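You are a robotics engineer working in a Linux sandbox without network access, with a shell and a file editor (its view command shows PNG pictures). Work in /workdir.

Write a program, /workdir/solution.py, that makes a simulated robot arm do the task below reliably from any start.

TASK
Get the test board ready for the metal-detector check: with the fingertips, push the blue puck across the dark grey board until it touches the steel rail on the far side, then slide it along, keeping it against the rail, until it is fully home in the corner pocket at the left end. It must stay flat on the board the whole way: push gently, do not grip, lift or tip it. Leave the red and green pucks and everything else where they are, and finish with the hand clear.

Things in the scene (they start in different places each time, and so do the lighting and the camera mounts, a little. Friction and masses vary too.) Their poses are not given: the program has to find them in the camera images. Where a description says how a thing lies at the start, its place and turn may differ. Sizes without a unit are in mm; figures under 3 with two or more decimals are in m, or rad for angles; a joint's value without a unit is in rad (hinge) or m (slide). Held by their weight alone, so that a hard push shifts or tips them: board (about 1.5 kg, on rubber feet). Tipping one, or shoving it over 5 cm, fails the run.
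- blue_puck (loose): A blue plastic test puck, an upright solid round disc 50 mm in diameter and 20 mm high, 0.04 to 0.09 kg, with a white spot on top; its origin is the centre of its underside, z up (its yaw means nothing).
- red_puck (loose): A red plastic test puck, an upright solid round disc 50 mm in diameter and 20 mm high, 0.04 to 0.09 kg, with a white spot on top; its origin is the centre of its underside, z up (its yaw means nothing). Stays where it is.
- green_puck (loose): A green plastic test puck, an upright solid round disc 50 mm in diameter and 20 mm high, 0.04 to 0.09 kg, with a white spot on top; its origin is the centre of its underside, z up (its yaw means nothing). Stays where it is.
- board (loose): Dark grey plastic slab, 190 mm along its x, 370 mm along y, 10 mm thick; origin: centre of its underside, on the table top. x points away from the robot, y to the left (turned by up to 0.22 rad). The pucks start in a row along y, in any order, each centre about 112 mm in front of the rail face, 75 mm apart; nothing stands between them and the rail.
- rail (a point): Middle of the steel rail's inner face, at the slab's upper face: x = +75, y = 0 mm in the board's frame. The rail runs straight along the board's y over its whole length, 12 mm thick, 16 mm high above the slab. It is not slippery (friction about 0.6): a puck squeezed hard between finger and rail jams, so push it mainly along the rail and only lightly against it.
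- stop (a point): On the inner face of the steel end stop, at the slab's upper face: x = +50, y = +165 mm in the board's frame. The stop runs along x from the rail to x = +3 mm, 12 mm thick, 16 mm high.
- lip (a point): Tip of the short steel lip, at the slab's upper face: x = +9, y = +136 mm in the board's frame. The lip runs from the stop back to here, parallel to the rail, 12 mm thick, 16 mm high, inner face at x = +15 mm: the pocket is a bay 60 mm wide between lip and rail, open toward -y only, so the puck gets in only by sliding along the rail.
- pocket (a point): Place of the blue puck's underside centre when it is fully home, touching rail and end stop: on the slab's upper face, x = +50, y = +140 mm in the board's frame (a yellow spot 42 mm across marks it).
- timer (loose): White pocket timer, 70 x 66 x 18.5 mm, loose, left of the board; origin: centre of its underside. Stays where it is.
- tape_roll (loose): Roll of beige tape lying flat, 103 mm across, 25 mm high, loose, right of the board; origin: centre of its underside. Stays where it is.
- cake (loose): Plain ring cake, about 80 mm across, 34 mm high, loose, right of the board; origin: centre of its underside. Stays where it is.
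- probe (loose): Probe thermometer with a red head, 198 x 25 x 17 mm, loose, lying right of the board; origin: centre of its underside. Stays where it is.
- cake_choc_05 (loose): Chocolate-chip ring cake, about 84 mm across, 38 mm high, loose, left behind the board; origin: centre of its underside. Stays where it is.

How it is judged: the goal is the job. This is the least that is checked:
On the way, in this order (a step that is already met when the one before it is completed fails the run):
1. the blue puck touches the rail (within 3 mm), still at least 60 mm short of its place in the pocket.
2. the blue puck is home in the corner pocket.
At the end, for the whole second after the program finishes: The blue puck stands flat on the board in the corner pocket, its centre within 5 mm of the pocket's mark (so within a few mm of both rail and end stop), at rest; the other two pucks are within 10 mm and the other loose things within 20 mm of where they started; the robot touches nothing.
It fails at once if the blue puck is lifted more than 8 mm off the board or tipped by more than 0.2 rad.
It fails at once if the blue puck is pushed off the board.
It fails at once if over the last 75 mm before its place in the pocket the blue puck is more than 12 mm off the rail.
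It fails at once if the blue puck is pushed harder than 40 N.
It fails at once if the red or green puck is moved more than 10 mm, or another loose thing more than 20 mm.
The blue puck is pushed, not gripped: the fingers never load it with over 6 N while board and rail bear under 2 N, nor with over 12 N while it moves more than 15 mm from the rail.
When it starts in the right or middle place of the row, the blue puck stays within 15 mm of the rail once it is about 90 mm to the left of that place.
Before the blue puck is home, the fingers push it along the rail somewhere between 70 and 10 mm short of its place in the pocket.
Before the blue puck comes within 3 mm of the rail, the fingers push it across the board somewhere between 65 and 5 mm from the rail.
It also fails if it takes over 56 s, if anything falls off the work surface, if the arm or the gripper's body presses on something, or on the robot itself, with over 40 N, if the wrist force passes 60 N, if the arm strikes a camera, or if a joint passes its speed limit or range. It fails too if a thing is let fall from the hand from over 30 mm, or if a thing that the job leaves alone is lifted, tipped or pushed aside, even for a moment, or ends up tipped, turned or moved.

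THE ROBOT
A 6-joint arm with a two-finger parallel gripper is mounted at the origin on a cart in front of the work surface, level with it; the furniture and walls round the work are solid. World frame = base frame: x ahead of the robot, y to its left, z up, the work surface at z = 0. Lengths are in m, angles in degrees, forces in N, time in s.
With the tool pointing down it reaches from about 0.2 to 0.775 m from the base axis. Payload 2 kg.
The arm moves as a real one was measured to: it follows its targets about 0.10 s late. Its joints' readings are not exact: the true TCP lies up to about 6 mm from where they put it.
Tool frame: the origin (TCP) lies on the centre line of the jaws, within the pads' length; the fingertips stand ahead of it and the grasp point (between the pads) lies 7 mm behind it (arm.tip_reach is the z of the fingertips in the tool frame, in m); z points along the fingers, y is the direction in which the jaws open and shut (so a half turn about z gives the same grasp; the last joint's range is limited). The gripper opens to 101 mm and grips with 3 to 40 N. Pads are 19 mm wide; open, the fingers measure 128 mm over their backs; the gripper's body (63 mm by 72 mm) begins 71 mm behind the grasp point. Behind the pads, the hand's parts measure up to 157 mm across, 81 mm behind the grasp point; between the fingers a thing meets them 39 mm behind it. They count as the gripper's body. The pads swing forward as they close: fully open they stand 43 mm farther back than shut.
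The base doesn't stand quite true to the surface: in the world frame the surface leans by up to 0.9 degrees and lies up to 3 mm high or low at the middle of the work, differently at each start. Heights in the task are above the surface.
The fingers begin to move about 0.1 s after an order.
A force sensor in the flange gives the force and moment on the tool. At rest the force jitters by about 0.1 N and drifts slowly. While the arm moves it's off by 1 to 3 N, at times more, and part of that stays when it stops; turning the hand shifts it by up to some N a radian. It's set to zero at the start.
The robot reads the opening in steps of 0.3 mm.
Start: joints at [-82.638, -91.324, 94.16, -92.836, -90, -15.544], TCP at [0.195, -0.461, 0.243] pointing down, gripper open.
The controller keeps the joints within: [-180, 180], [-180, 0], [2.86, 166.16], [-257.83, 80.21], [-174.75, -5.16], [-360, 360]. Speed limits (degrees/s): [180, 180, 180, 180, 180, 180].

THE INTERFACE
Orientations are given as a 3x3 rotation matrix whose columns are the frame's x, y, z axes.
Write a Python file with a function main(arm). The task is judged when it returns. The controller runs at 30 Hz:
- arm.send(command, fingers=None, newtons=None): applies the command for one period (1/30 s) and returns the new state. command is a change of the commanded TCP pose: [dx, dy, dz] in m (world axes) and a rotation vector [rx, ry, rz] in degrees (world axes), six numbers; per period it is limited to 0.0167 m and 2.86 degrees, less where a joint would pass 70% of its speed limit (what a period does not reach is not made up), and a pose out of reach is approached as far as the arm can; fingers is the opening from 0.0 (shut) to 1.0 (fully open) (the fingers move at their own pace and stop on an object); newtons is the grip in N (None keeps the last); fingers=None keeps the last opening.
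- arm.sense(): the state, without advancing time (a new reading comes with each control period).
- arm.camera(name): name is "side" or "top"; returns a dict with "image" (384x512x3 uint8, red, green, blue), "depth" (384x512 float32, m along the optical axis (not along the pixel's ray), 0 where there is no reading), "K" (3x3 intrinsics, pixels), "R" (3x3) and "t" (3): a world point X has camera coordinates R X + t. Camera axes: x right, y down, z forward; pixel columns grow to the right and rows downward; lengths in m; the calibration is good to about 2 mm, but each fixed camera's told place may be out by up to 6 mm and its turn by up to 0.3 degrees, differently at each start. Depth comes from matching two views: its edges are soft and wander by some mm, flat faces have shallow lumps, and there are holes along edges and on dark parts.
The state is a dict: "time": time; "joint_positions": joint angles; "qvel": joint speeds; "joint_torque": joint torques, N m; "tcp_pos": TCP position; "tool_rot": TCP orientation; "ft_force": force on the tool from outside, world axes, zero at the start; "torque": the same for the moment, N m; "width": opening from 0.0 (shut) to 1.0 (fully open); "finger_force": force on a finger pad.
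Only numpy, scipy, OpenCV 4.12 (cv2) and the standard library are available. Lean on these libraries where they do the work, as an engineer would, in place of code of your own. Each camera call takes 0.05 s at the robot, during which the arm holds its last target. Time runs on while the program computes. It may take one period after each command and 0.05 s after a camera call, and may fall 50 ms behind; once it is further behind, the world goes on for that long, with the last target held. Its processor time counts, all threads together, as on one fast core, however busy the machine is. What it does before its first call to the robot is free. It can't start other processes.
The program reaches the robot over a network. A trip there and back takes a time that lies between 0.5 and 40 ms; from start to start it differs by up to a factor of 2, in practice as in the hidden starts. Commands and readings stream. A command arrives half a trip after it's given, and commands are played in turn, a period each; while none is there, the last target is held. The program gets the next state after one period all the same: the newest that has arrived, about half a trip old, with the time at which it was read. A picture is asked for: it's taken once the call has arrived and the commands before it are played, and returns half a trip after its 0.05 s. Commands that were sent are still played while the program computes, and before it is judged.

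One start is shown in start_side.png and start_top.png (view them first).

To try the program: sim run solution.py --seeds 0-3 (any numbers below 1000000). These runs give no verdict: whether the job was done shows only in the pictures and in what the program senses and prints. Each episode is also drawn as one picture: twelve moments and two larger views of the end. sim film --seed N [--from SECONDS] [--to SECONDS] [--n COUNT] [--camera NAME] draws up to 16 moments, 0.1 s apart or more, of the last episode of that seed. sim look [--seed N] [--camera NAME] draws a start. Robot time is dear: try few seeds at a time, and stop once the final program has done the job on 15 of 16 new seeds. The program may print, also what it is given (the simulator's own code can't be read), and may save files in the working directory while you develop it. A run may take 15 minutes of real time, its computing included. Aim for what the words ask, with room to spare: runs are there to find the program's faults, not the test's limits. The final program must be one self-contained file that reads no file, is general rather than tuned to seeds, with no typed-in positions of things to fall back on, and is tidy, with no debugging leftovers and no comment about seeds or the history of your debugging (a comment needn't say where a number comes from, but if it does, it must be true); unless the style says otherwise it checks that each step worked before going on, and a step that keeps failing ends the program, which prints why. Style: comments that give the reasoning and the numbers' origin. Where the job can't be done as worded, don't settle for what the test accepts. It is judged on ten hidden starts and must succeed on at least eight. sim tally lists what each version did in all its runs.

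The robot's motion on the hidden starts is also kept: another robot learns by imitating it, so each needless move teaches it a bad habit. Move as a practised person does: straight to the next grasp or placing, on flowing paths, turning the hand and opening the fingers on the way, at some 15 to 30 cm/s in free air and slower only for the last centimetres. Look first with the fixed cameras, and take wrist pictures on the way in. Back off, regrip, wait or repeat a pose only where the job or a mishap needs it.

View /workdir/start_side.png

View /workdir/start_top.png

```bash
cd /workdir; ls -la; sim --help; sim run --help; sim look --help; sim film --help; python -V
```

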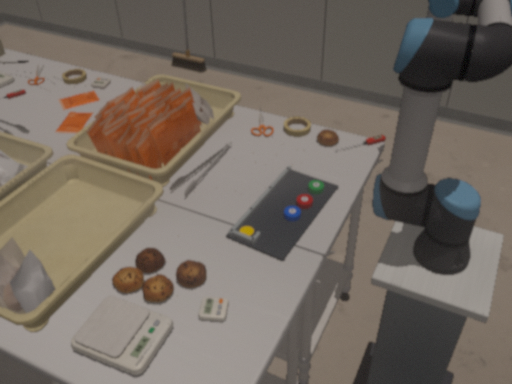

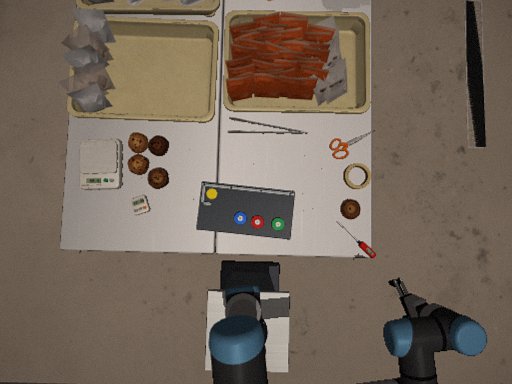

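```text
total 588
drwxr-xr-x  3 agent agent   4096 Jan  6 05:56 .
drwxr-xr-x 23 root  root    4096 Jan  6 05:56 ..
drwxr-xr-x  2 agent agent   4096 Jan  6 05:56 pics
-rw-r--r--  1 agent agent 260185 Jan  1  1970 start_side.png
-rw-r--r--  1 agent agent 323762 Jan  1  1970 start_top.png
usage: sim [-h] {run,look,film,tally} ...

positional arguments:
  {run,look,film,tally}

options:
  -h, --help            show this help message and exit
usage: sim run [-h] [--seeds SEEDS] [--film] program

positional arguments:
  program

options:
  -h, --help     show this help message and exit
  --seeds SEEDS
  --film
usage: sim look [-h] [--seed SEED] [--camera CAMERA]

options:
  -h, --help       show this help message and exit
  --seed SEED
  --camera CAMERA
usage: sim film [-h] [--seed SEED] [--from START] [--to STOP] [--n N]
                [--camera CAMERA]

options:
  -h, --help       show this help message and exit
  --seed SEED
  --from START
  --to STOP
  --n N
  --camera CAMERA
Python 3.13.15
```

```bash
cd /workdir; mkdir -p dev; cat > dev/grab.py <<'E'
import numpy as np, pickle, time, os
def main(arm):
    s=arm.sense(); print(s); print([a for a in dir(arm) if not a.startswith('_')], arm.tip_reach)
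    d={n:[arm.camera(n) for _ in range(2)] for n in('top','side')}
    for n in d: print(n,d[n][0]['K'],d[n][0]['R'],-d[n][0]['R'].T@d[n][0]['t'])
    i=0
    while os.path.exists(f'/workdir/dev/g{i}.pkl'): i+=1
    pickle.dump(d,open(f'/workdir/dev/g{i}.pkl','wb'))
    for k in range(30):
        s=arm.send([0]*6,fingers=0.0)
        if k%4==0: print(s['time'],s['width'],s['tcp_pos'],s['ft_force'],s['finger_force'])
    print(arm.tip_reach)
E
sim run dev/grab.py --seeds 0-3; ls . dev pics
```

```text
seed 0: ran (2.63 s)
  peaks (forces smoothed over 0.04 s; joint_speed as a share of its limit): {'wrist_N': 0.14, 'joint_speed': 0.0}
  printed:
    {'time': 0.0, 'joint_positions': array([-82.63793197, -91.32374297,  94.1605716 , -92.83635155,
           -90.00021046, -15.54480335]), 'qvel': array([ 0.02112862, -0.01733375, -0.05712077, -0.03012128, -0.04492735,
            0.00380639]), 'joint_torque': array([-1.34865010e-01, -2.14793503e+01, -2.25199867e+01, -2.41557378e+00,
            2.92810449e-03,  4.70756339e-03]), 'tcp_pos': array([ 0.19461856, -0.46055722,  0.24298797]), 'tool_rot': array([[ 3.89234423e-01, -9.21138732e-01, -4.70991152e-06],
           [-9.21138732e-01, -3.89234423e-01,  7.78746958e-06],
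           [-9.00659955e-06,  1.30733070e-06, -1.00000000e+00]]), 'ft_force': array([0., 0., 0.]), 'torque': array([-2.87080981e-05, -4.03932112e-04,  2.44342735e-04]), 'finger_force': 0.0, 'width': 1.000347222222222}
    ['MotionError', 'camera', 'send', 'sense', 'tip_reach'] 0.008
    top [[340.28659975   0.         253.74790201]
     [  0.         340.28659975 192.78448893]
     [  0.           0.           1.        ]] [[ 0.00267095 -0.99997467 -0.0065967 ]
     [-0.99592803 -0.00206558 -0.09012825]
     [ 0.09011235  0.00681057 -0.99590832]] [0.42443561 0.01439933 1.35392884]
    side [[520.02881576   0.         265.38193888]
     [  0.         520.02881576 189.92985197]
     [  0.           0.           1.        ]] [[-0.89781111 -0.44013723 -0.01464315]
     [-0.27010167  0.57661844 -0.77107475]
     [ 0.34782221 -0.68832434 -0.63657624]] [-0.0358919   1.09904041  1.06300046]
    0.3417 1.000347222222222 [ 0.19461909 -0.46056132  0.24299387] [-0.10426987  0.0363168   0.18780609] 0.0
    0.475 0.9794444444444445 [ 0.19462065 -0.46057341  0.24300686] [ 0.0371948  -0.18273391 -0.4086783 ] 0.0
    0.6083 0.8689583333333334 [ 0.19461897 -0.46056037  0.24299965] [0.23256333 0.08437396 0.3237976 ] 0.0
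    0.7417 0.69875 [ 0.19462296 -0.46056082  0.24299387] [ 0.15234884  0.09996424 -0.23827217] 0.0
    0.875 0.48375 [ 0.19461856 -0.46055722  0.24298797] [0.11848399 0.23826373 0.06846219] 0.0
    1.0083 0.28965277777777776 [ 0.19461909 -0.46056132  0.24299387] [ 0.14065674 -0.06476561 -0.33932142] 0.0
    1.1417 0.11944444444444445 [ 0.19461909 -0.46056132  0.24299387] [ 0.09924771 -0.05929456 -0.19173279] 0.0
    1.275 0.0 [ 0.19461909 -0.46056132  0.24299387] [ 0.16491176 -0.19547211  0.04471106] 0.0
    0.008
seed 1: ran (2.63 s)
  peaks (forces smoothed over 0.04 s; joint_speed as a share of its limit): {'wrist_N': 0.15, 'joint_speed': 0.0}
  printed:
    {'time': 0.0, 'joint_positions': array([-82.63793197, -91.32374297,  94.15988405, -92.83635155,
           -90.00021046, -15.5441158 ]), 'qvel': array([-0.03061605, -0.00377087, -0.03648016,  0.00444718,  0.04679313,
            0.03857927]), 'joint_torque': array([ 2.78684741e-01, -2.18099203e+01, -2.24912186e+01, -2.40047864e+00,
            3.86511197e-02,  1.09601435e-02]), 'tcp_pos': array([ 0.19461909, -0.46056132,  0.24299387]), 'tool_rot': array([[ 3.89223370e-01, -9.21143403e-01, -3.17224299e-06],
           [-9.21143403e-01, -3.89223370e-01, -4.11360497e-06],
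           [ 2.55450898e-06,  4.52320189e-06, -1.00000000e+00]]), 'ft_force': array([0., 0., 0.]), 'torque': array([0.0046818 , 0.00312102, 0.00176415]), 'finger_force': 0.0, 'width': 1.000347222222222}
    ['MotionError', 'camera', 'send', 'sense', 'tip_reach'] 0.008
    top [[340.28659975   0.         253.74790201]
     [  0.         340.28659975 192.78448893]
     [  0.           0.           1.        ]] [[-0.01920564 -0.99979508  0.00639842]
     [-0.99838714  0.01883585 -0.05355688]
     [ 0.05342539 -0.00741669 -0.9985443 ]] [0.44059252 0.01611879 1.34774713]
    side [[520.02881576   0.         265.38193888]
     [  0.         520.02881576 189.92985197]
     [  0.           0.           1.        ]] [[-0.90434611 -0.42675593  0.00612331]
     [-0.27931349  0.58092834 -0.76453008]
     [ 0.32271054 -0.69311012 -0.64455897]] [-0.00520018  1.11375361  1.07994871]
    0.3417 1.000347222222222 [ 0.19461909 -0.46056132  0.24299387] [ 0.26087655 -0.24301056  0.29121831] 0.0
    0.475 0.9794444444444445 [ 0.19462    -0.46056835  0.24300675] [-0.06491593  0.00445454 -0.14319658] 0.0
    0.6083 0.8689583333333334 [ 0.19461921 -0.46056227  0.24298809] [-0.04681004  0.04785393 -0.4809787 ] 0.0
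    0.7417 0.69875 [ 0.19461909 -0.46056132  0.24299387] [ 0.0176072  -0.28160556  0.30904858] 0.0
    0.875 0.48375 [ 0.19461856 -0.46055722  0.24298797] [-0.27694437 -0.14295201  0.02012415] 0.0
    1.0083 0.28965277777777776 [ 0.19462462 -0.46055899  0.24299387] [-0.11144102 -0.11711445 -0.08317376] 0.0
    1.1417 0.11944444444444445 [ 0.19461856 -0.46055722  0.24298797] [-0.31582198 -0.14790787 -0.34375586] 0.0
    1.275 0.0 [ 0.19462512 -0.46056286  0.24299507] [-0.08904728 -0.06212146  0.13699097] 0.0
    0.008
seed 2: ran (2.63 s)
  peaks (forces smoothed over 0.04 s; joint_speed as a share of its limit): {'wrist_N': 0.16, 'joint_speed': 0.0}
  printed:
    {'time': 0.0, 'joint_positions': array([-82.63724443, -91.32374297,  94.15988405, -92.83635155,
           -90.00021046, -15.5441158 ]), 'qvel': array([-0.02642784, -0.0257963 ,  0.04157434,  0.01541957,  0.05120776,
           -0.03953722]), 'joint_torque': array([-2.30750690e-01, -2.14349914e+01, -2.25245299e+01, -2.41852190e+00,
           -1.28977517e-03, -8.52027504e-03]), 'tcp_pos': array([ 0.19462462, -0.46055899,  0.24299387]), 'tool_rot': array([[ 3.89234423e-01, -9.21138732e-01, -3.17219363e-06],
           [-9.21138732e-01, -3.89234423e-01, -4.11364304e-06],
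           [ 2.55450898e-06,  4.52320189e-06, -1.00000000e+00]]), 'ft_force': array([0., 0., 0.]), 'torque': array([-7.18709858e-05,  6.80163670e-04,  5.12906970e-04]), 'finger_force': 0.0, 'width': 1.000347222222222}
    ['MotionError', 'camera', 'send', 'sense', 'tip_reach'] 0.008
    top [[340.28659975   0.         253.74790201]
     [  0.         340.28659975 192.78448893]
     [  0.           0.           1.        ]] [[-0.02933537 -0.99944347 -0.01588012]
     [-0.99550635  0.03064346 -0.08959958]
     [ 0.09003633  0.01318032 -0.99585126]] [ 0.40650324 -0.00682261  1.37450978]
    side [[520.02881576   0.         265.38193888]
     [  0.         520.02881576 189.92985197]
     [  0.           0.           1.        ]] [[-0.89521085 -0.44477033 -0.02787257]
     [-0.26881094  0.58881741 -0.76225634]
     [ 0.35544086 -0.6748877  -0.64667487]] [-0.01633982  1.09663891  1.07866055]
    0.3333 1.000347222222222 [ 0.19461909 -0.46056132  0.24299387] [ 0.23654439 -0.15971796 -0.16106691] 0.0
    0.4667 0.9824305555555556 [ 0.19462053 -0.46057245  0.24301264] [ 0.24992735 -0.22219913  0.06657769] 0.0
    0.6 0.8779166666666667 [ 0.19461909 -0.46056132  0.24299387] [ 0.08275954 -0.09154102 -0.27974156] 0.0
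    0.7333 0.7106944444444444 [ 0.19461909 -0.46056132  0.24299387] [-0.07757743 -0.03728144 -0.03730248] 0.0
    0.8667 0.49868055555555557 [ 0.19461909 -0.46056132  0.24299387] [ 0.00532586 -0.2119529   0.07096373] 0.0
    1.0 0.2986111111111111 [ 0.19461909 -0.46056132  0.24299387] [-0.32461456  0.24759697  0.12300367] 0.0
    1.1333 0.1313888888888889 [ 0.19461871 -0.4605584   0.24298689] [ 0.01799794  0.02297594 -0.07674081] 0.0
    1.2667 0.0 [ 0.19461909 -0.46056132  0.24299387] [-0.03859257  0.0908831   0.01180365] 0.0
    0.008
seed 3: ran (2.63 s)
  peaks (forces smoothed over 0.04 s; joint_speed as a share of its limit): {'wrist_N': 0.14, 'joint_speed': 0.0}
  printed:
    {'time': 0.0, 'joint_positions': array([-82.63724443, -91.32374297,  94.15988405, -92.83635155,
           -89.99952291, -15.5441158 ]), 'qvel': array([-0.00955997,  0.03413065,  0.03795819, -0.00197875,  0.02063449,
           -0.02429988]), 'joint_torque': array([-3.67255338e-01, -2.17664440e+01, -2.25046224e+01, -2.39227930e+00,
           -1.54053577e-02, -1.76872317e-03]), 'tcp_pos': array([ 0.19462849, -0.46055849,  0.24299387]), 'tool_rot': array([[ 3.89234423e-01, -9.21138732e-01,  8.72886247e-06],
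           [-9.21138732e-01, -3.89234423e-01, -2.57583169e-06],
           [ 5.77027209e-06, -7.03789095e-06, -1.00000000e+00]]), 'ft_force': array([0., 0., 0.]), 'torque': array([-0.00368572,  0.00057729,  0.00280972]), 'finger_force': 0.0, 'width': 1.000347222222222}
    ['MotionError', 'camera', 'send', 'sense', 'tip_reach'] 0.008
    top [[340.28659975   0.         253.74790201]
     [  0.         340.28659975 192.78448893]
     [  0.           0.           1.        ]] [[-0.01241014 -0.99989137 -0.00795165]
     [-0.99601076  0.01306396 -0.08827168]
     [ 0.08836597  0.00682447 -0.9960647 ]] [4.05006819e-01 1.15215944e-03 1.36629774e+00]
    side [[520.02881576   0.         265.38193888]
     [  0.         520.02881576 189.92985197]
     [  0.           0.           1.        ]] [[-0.87637696 -0.48156132  0.00788173]
     [-0.31291321  0.55686716 -0.76940515]
     [ 0.36612668 -0.67675524 -0.63871245]] [-0.05237742  1.10076926  1.05978663]
    0.3333 1.000347222222222 [ 0.19462462 -0.46055899  0.24299387] [-0.04648029  0.04193103  0.12084609] 0.0
    0.4667 0.9824305555555556 [ 0.19462615 -0.46057084  0.24300217] [ 0.23402643 -0.026023   -0.0366127 ] 0.0
    0.6 0.8779166666666667 [ 0.19461909 -0.46056132  0.24299387] [-0.08610134  0.13811807 -0.15822787] 0.0
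    0.7333 0.7106944444444444 [ 0.19462462 -0.46055899  0.24299387] [ 0.10470948 -0.09070302 -0.08067884] 0.0
    0.8667 0.49868055555555557 [ 0.19462462 -0.46055899  0.24299387] [ 0.20040397 -0.04279678  0.02937174] 0.0
    1.0 0.2986111111111111 [ 0.19462462 -0.46055899  0.24299387] [ 0.01307121 -0.25704576 -0.12413927] 0.0
    1.1333 0.1313888888888889 [ 0.19462396 -0.46055393  0.24299375] [ 0.17403279 -0.08887103  0.04744147] 0.0
    1.2667 0.0 [ 0.19462462 -0.46055899  0.24299387] [0.08630466 0.28794299 0.13457923] 0.0
    0.008
seed 0 drawn, picture: /workdir/pics/film_4_0.png
seed 1 drawn, picture: /workdir/pics/film_4_1.png
seed 2 drawn, picture: /workdir/pics/film_4_2.png
seed 3 drawn, picture: /workdir/pics/film_4_3.png
4 run
.:
dev
pics
start_side.png
start_top.png

dev:
g0.pkl
g1.pkl
g2.pkl
g3.pkl
grab.py

pics:
film_4_0.png
film_4_1.png
film_4_2.png
film_4_3.png
```

```bash
cd /workdir; cat > dev/view.py <<'E'
import pickle,numpy as np,cv2
rows=[]
for i in range(4):
    d=pickle.load(open(f'dev/g{i}.pkl','rb'));row=[]
    for n in('top','side'):
        c=d[n][0];K,R,t=c['K'],c['R'],c['t']
        p=K@(R@np.array([.46,0,0])+t);u,v=(p[:2]/p[2]).astype(int)
        sl=np.s_[v-50:v+50,u-70:u+70]
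        vv,uu=np.mgrid[:384,:512];X=(np.dstack([uu,vv,np.ones_like(uu)])@np.linalg.inv(K).T*c['depth'][...,None]-t)@R
        z=cv2.applyColorMap(np.clip((X[...,2]+.01)/.05*255,0,255).astype('u1'),cv2.COLORMAP_JET);z[c['depth']==0]=0
        row+=[cv2.resize(a[sl],None,fx=3.5,fy=3.5,interpolation=cv2.INTER_NEAREST) for a in(c['image'][...,::-1],z)]
    rows.append(np.hstack(row))
cv2.imwrite('dev/v.png',np.vstack(rows))
E
python dev/view.py
```

View /workdir/dev/v.png

View /workdir/pics/film_4_1.png

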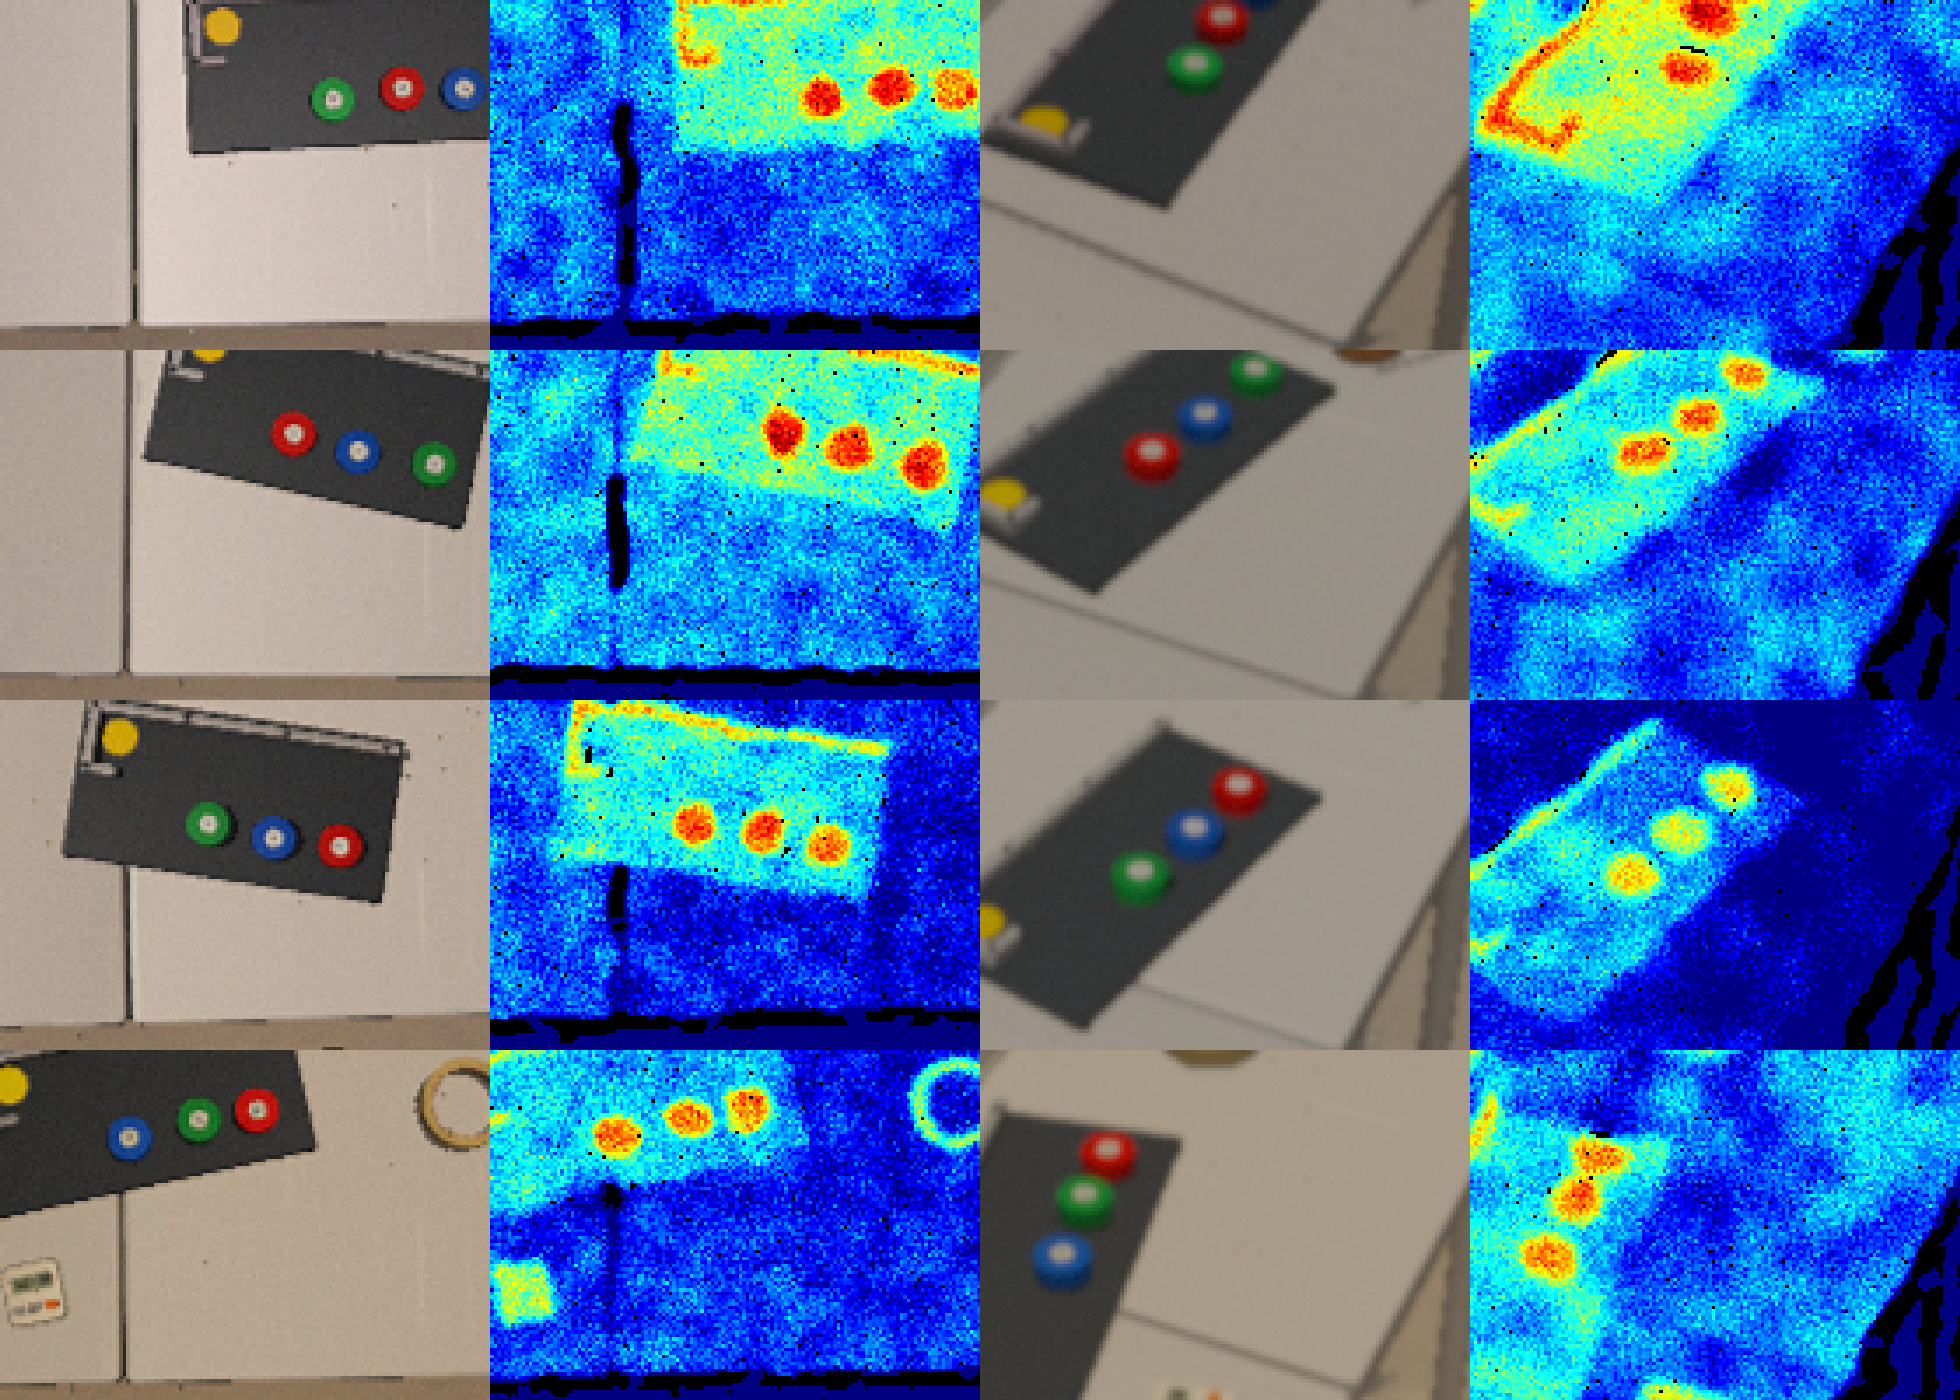

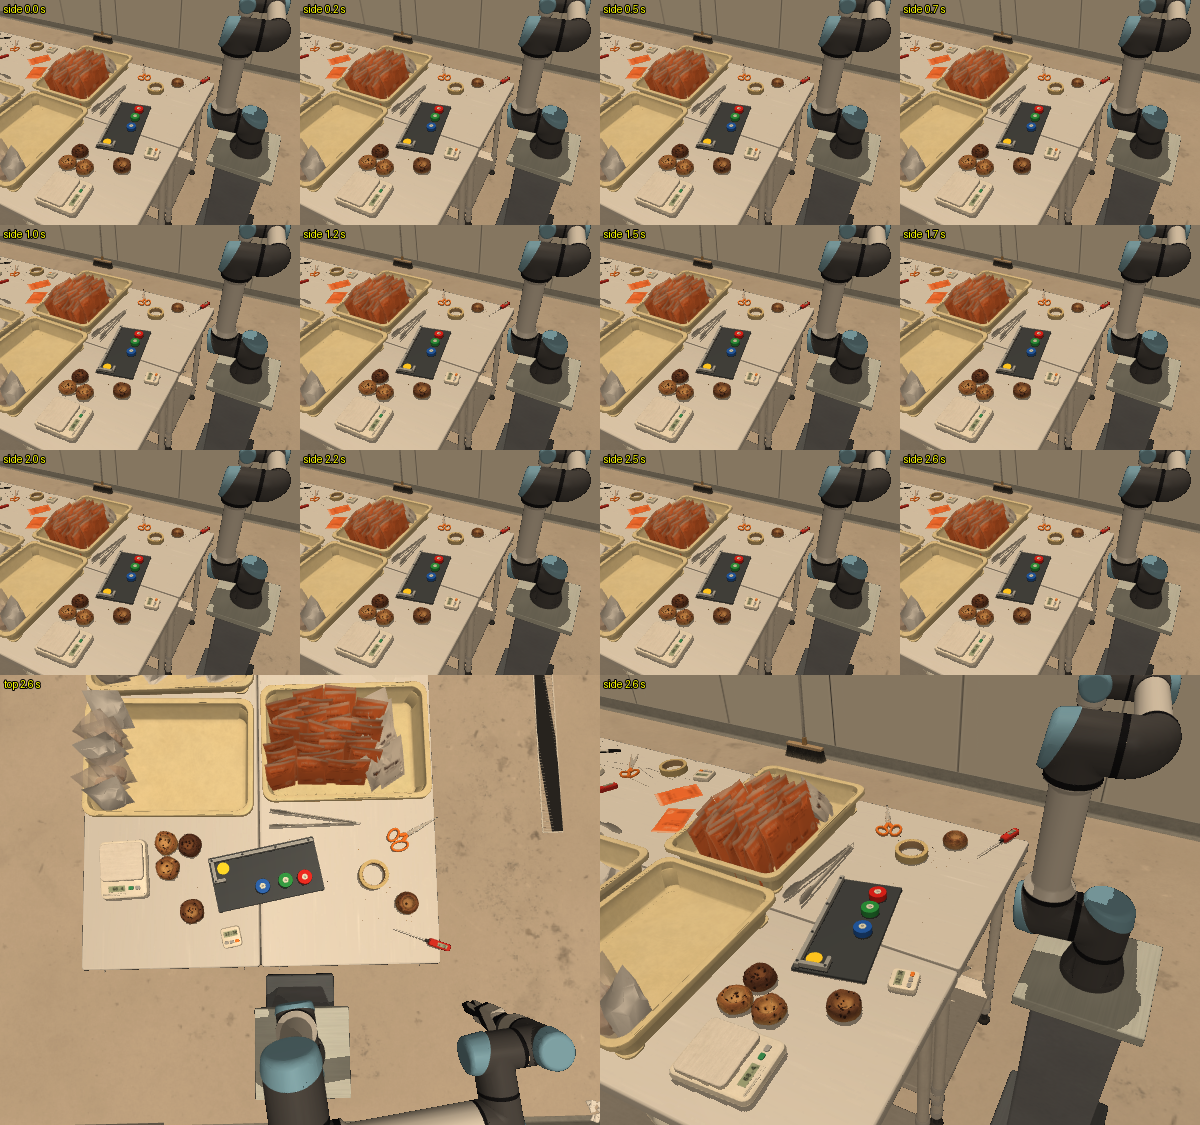

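```bash
cd /workdir; cat > dev/fing.py <<'E'
import numpy as np, pickle, cv2
from scipy.spatial.transform import Rotation as Ro
def go(arm,p,R,T,f=None):
    s=arm.sense();p0=s['tcp_pos'];rv=Ro.from_matrix(R@s['tool_rot'].T).as_rotvec(degrees=True)
    n=int(T*30);u=np.linspace(0,1,n+1);u=np.diff(u*u*(3-2*u))
    for a in u: arm.send(np.r_[(p-p0)*a,rv*a],fingers=f)
    for _ in range(10): s=arm.send([0]*6)
    print(s['tcp_pos'],s['joint_positions'],s['width'])
def main(arm):
    D=np.array([[1,0,0],[0,-1,0],[0,0,-1.]])
    go(arm,np.array([.45,-.1,.45]),D,2.5,0.)
    H=Ro.from_euler('y',-90,degrees=True).as_matrix()@D
    go(arm,np.array([.6,0,.98]),H,3)
    out=[]
    def snap(): out.append((arm.camera('top'),arm.sense()))
    snap()
    go(arm,np.array([.6,0,.98]),H,.6,.25);snap()
    go(arm,np.array([.6,0,.98]),Ro.from_euler('x',90,degrees=True).as_matrix()@H,2,0.);snap()
    pickle.dump(out,open('/workdir/dev/f.pkl','wb'))
E
sim run dev/fing.py --seeds 0
cat > dev/v2.py <<'E'
import pickle,numpy as np,cv2
row=[]
for c,s in pickle.load(open('dev/f.pkl','rb')):
    K,R,t=c['K'],c['R'],c['t']
    y,x=np.meshgrid(np.arange(.06,-.06,-.0002),np.arange(.03,-.14,-.0002))
    X=np.dstack([x,y,0*x])+s['tcp_pos'];p=(X@R.T+t)@K.T;p=(p[...,:2]/p[...,2:]).astype('f4')
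    im=cv2.remap(c['image'][...,::-1],p[...,0],p[...,1],cv2.INTER_CUBIC)
    im=((im/255)**.6*255).astype('u1')
    for k in range(0,850,50): im[k,::6]=(0,255,0)
    for k in range(0,600,50): im[::6,k]=(0,255,0)
    row.append(im)
cv2.imwrite('dev/v.png',np.hstack(row))
E
python dev/v2.py
```

View /workdir/dev/v.png

```text
seed 0: ran (10.97 s)
  peaks (forces smoothed over 0.04 s; joint_speed as a share of its limit): {'wrist_N': 0.51, 'joint_speed': 0.37}
  printed:
    [ 0.45000424 -0.100003    0.44999294] [-29.42779991 -90.42717861  61.85125235 -61.42359665 -90.00021046
     -29.42779991] -0.0
    [ 6.00004155e-01 -3.94253126e-06  9.80001744e-01] [ -29.21947245  -92.87966715   44.6109523  -131.73101851  -60.78073801
        0.        ] 0.0
    [ 5.99993170e-01 -4.99794594e-06  9.80008050e-01] [ -29.22016     -92.88104225   44.61232739 -131.73239361  -60.78073801
        0.        ] 0.25083333333333335
    [5.99994629e-01 1.38551100e-06 9.80004341e-01] [ -29.21947245  -92.8803547    44.61026475 -131.72895586  -60.78073801
       89.99677271] 0.0
seed 0 drawn, picture: /workdir/pics/film_5_0.png
1 run
```

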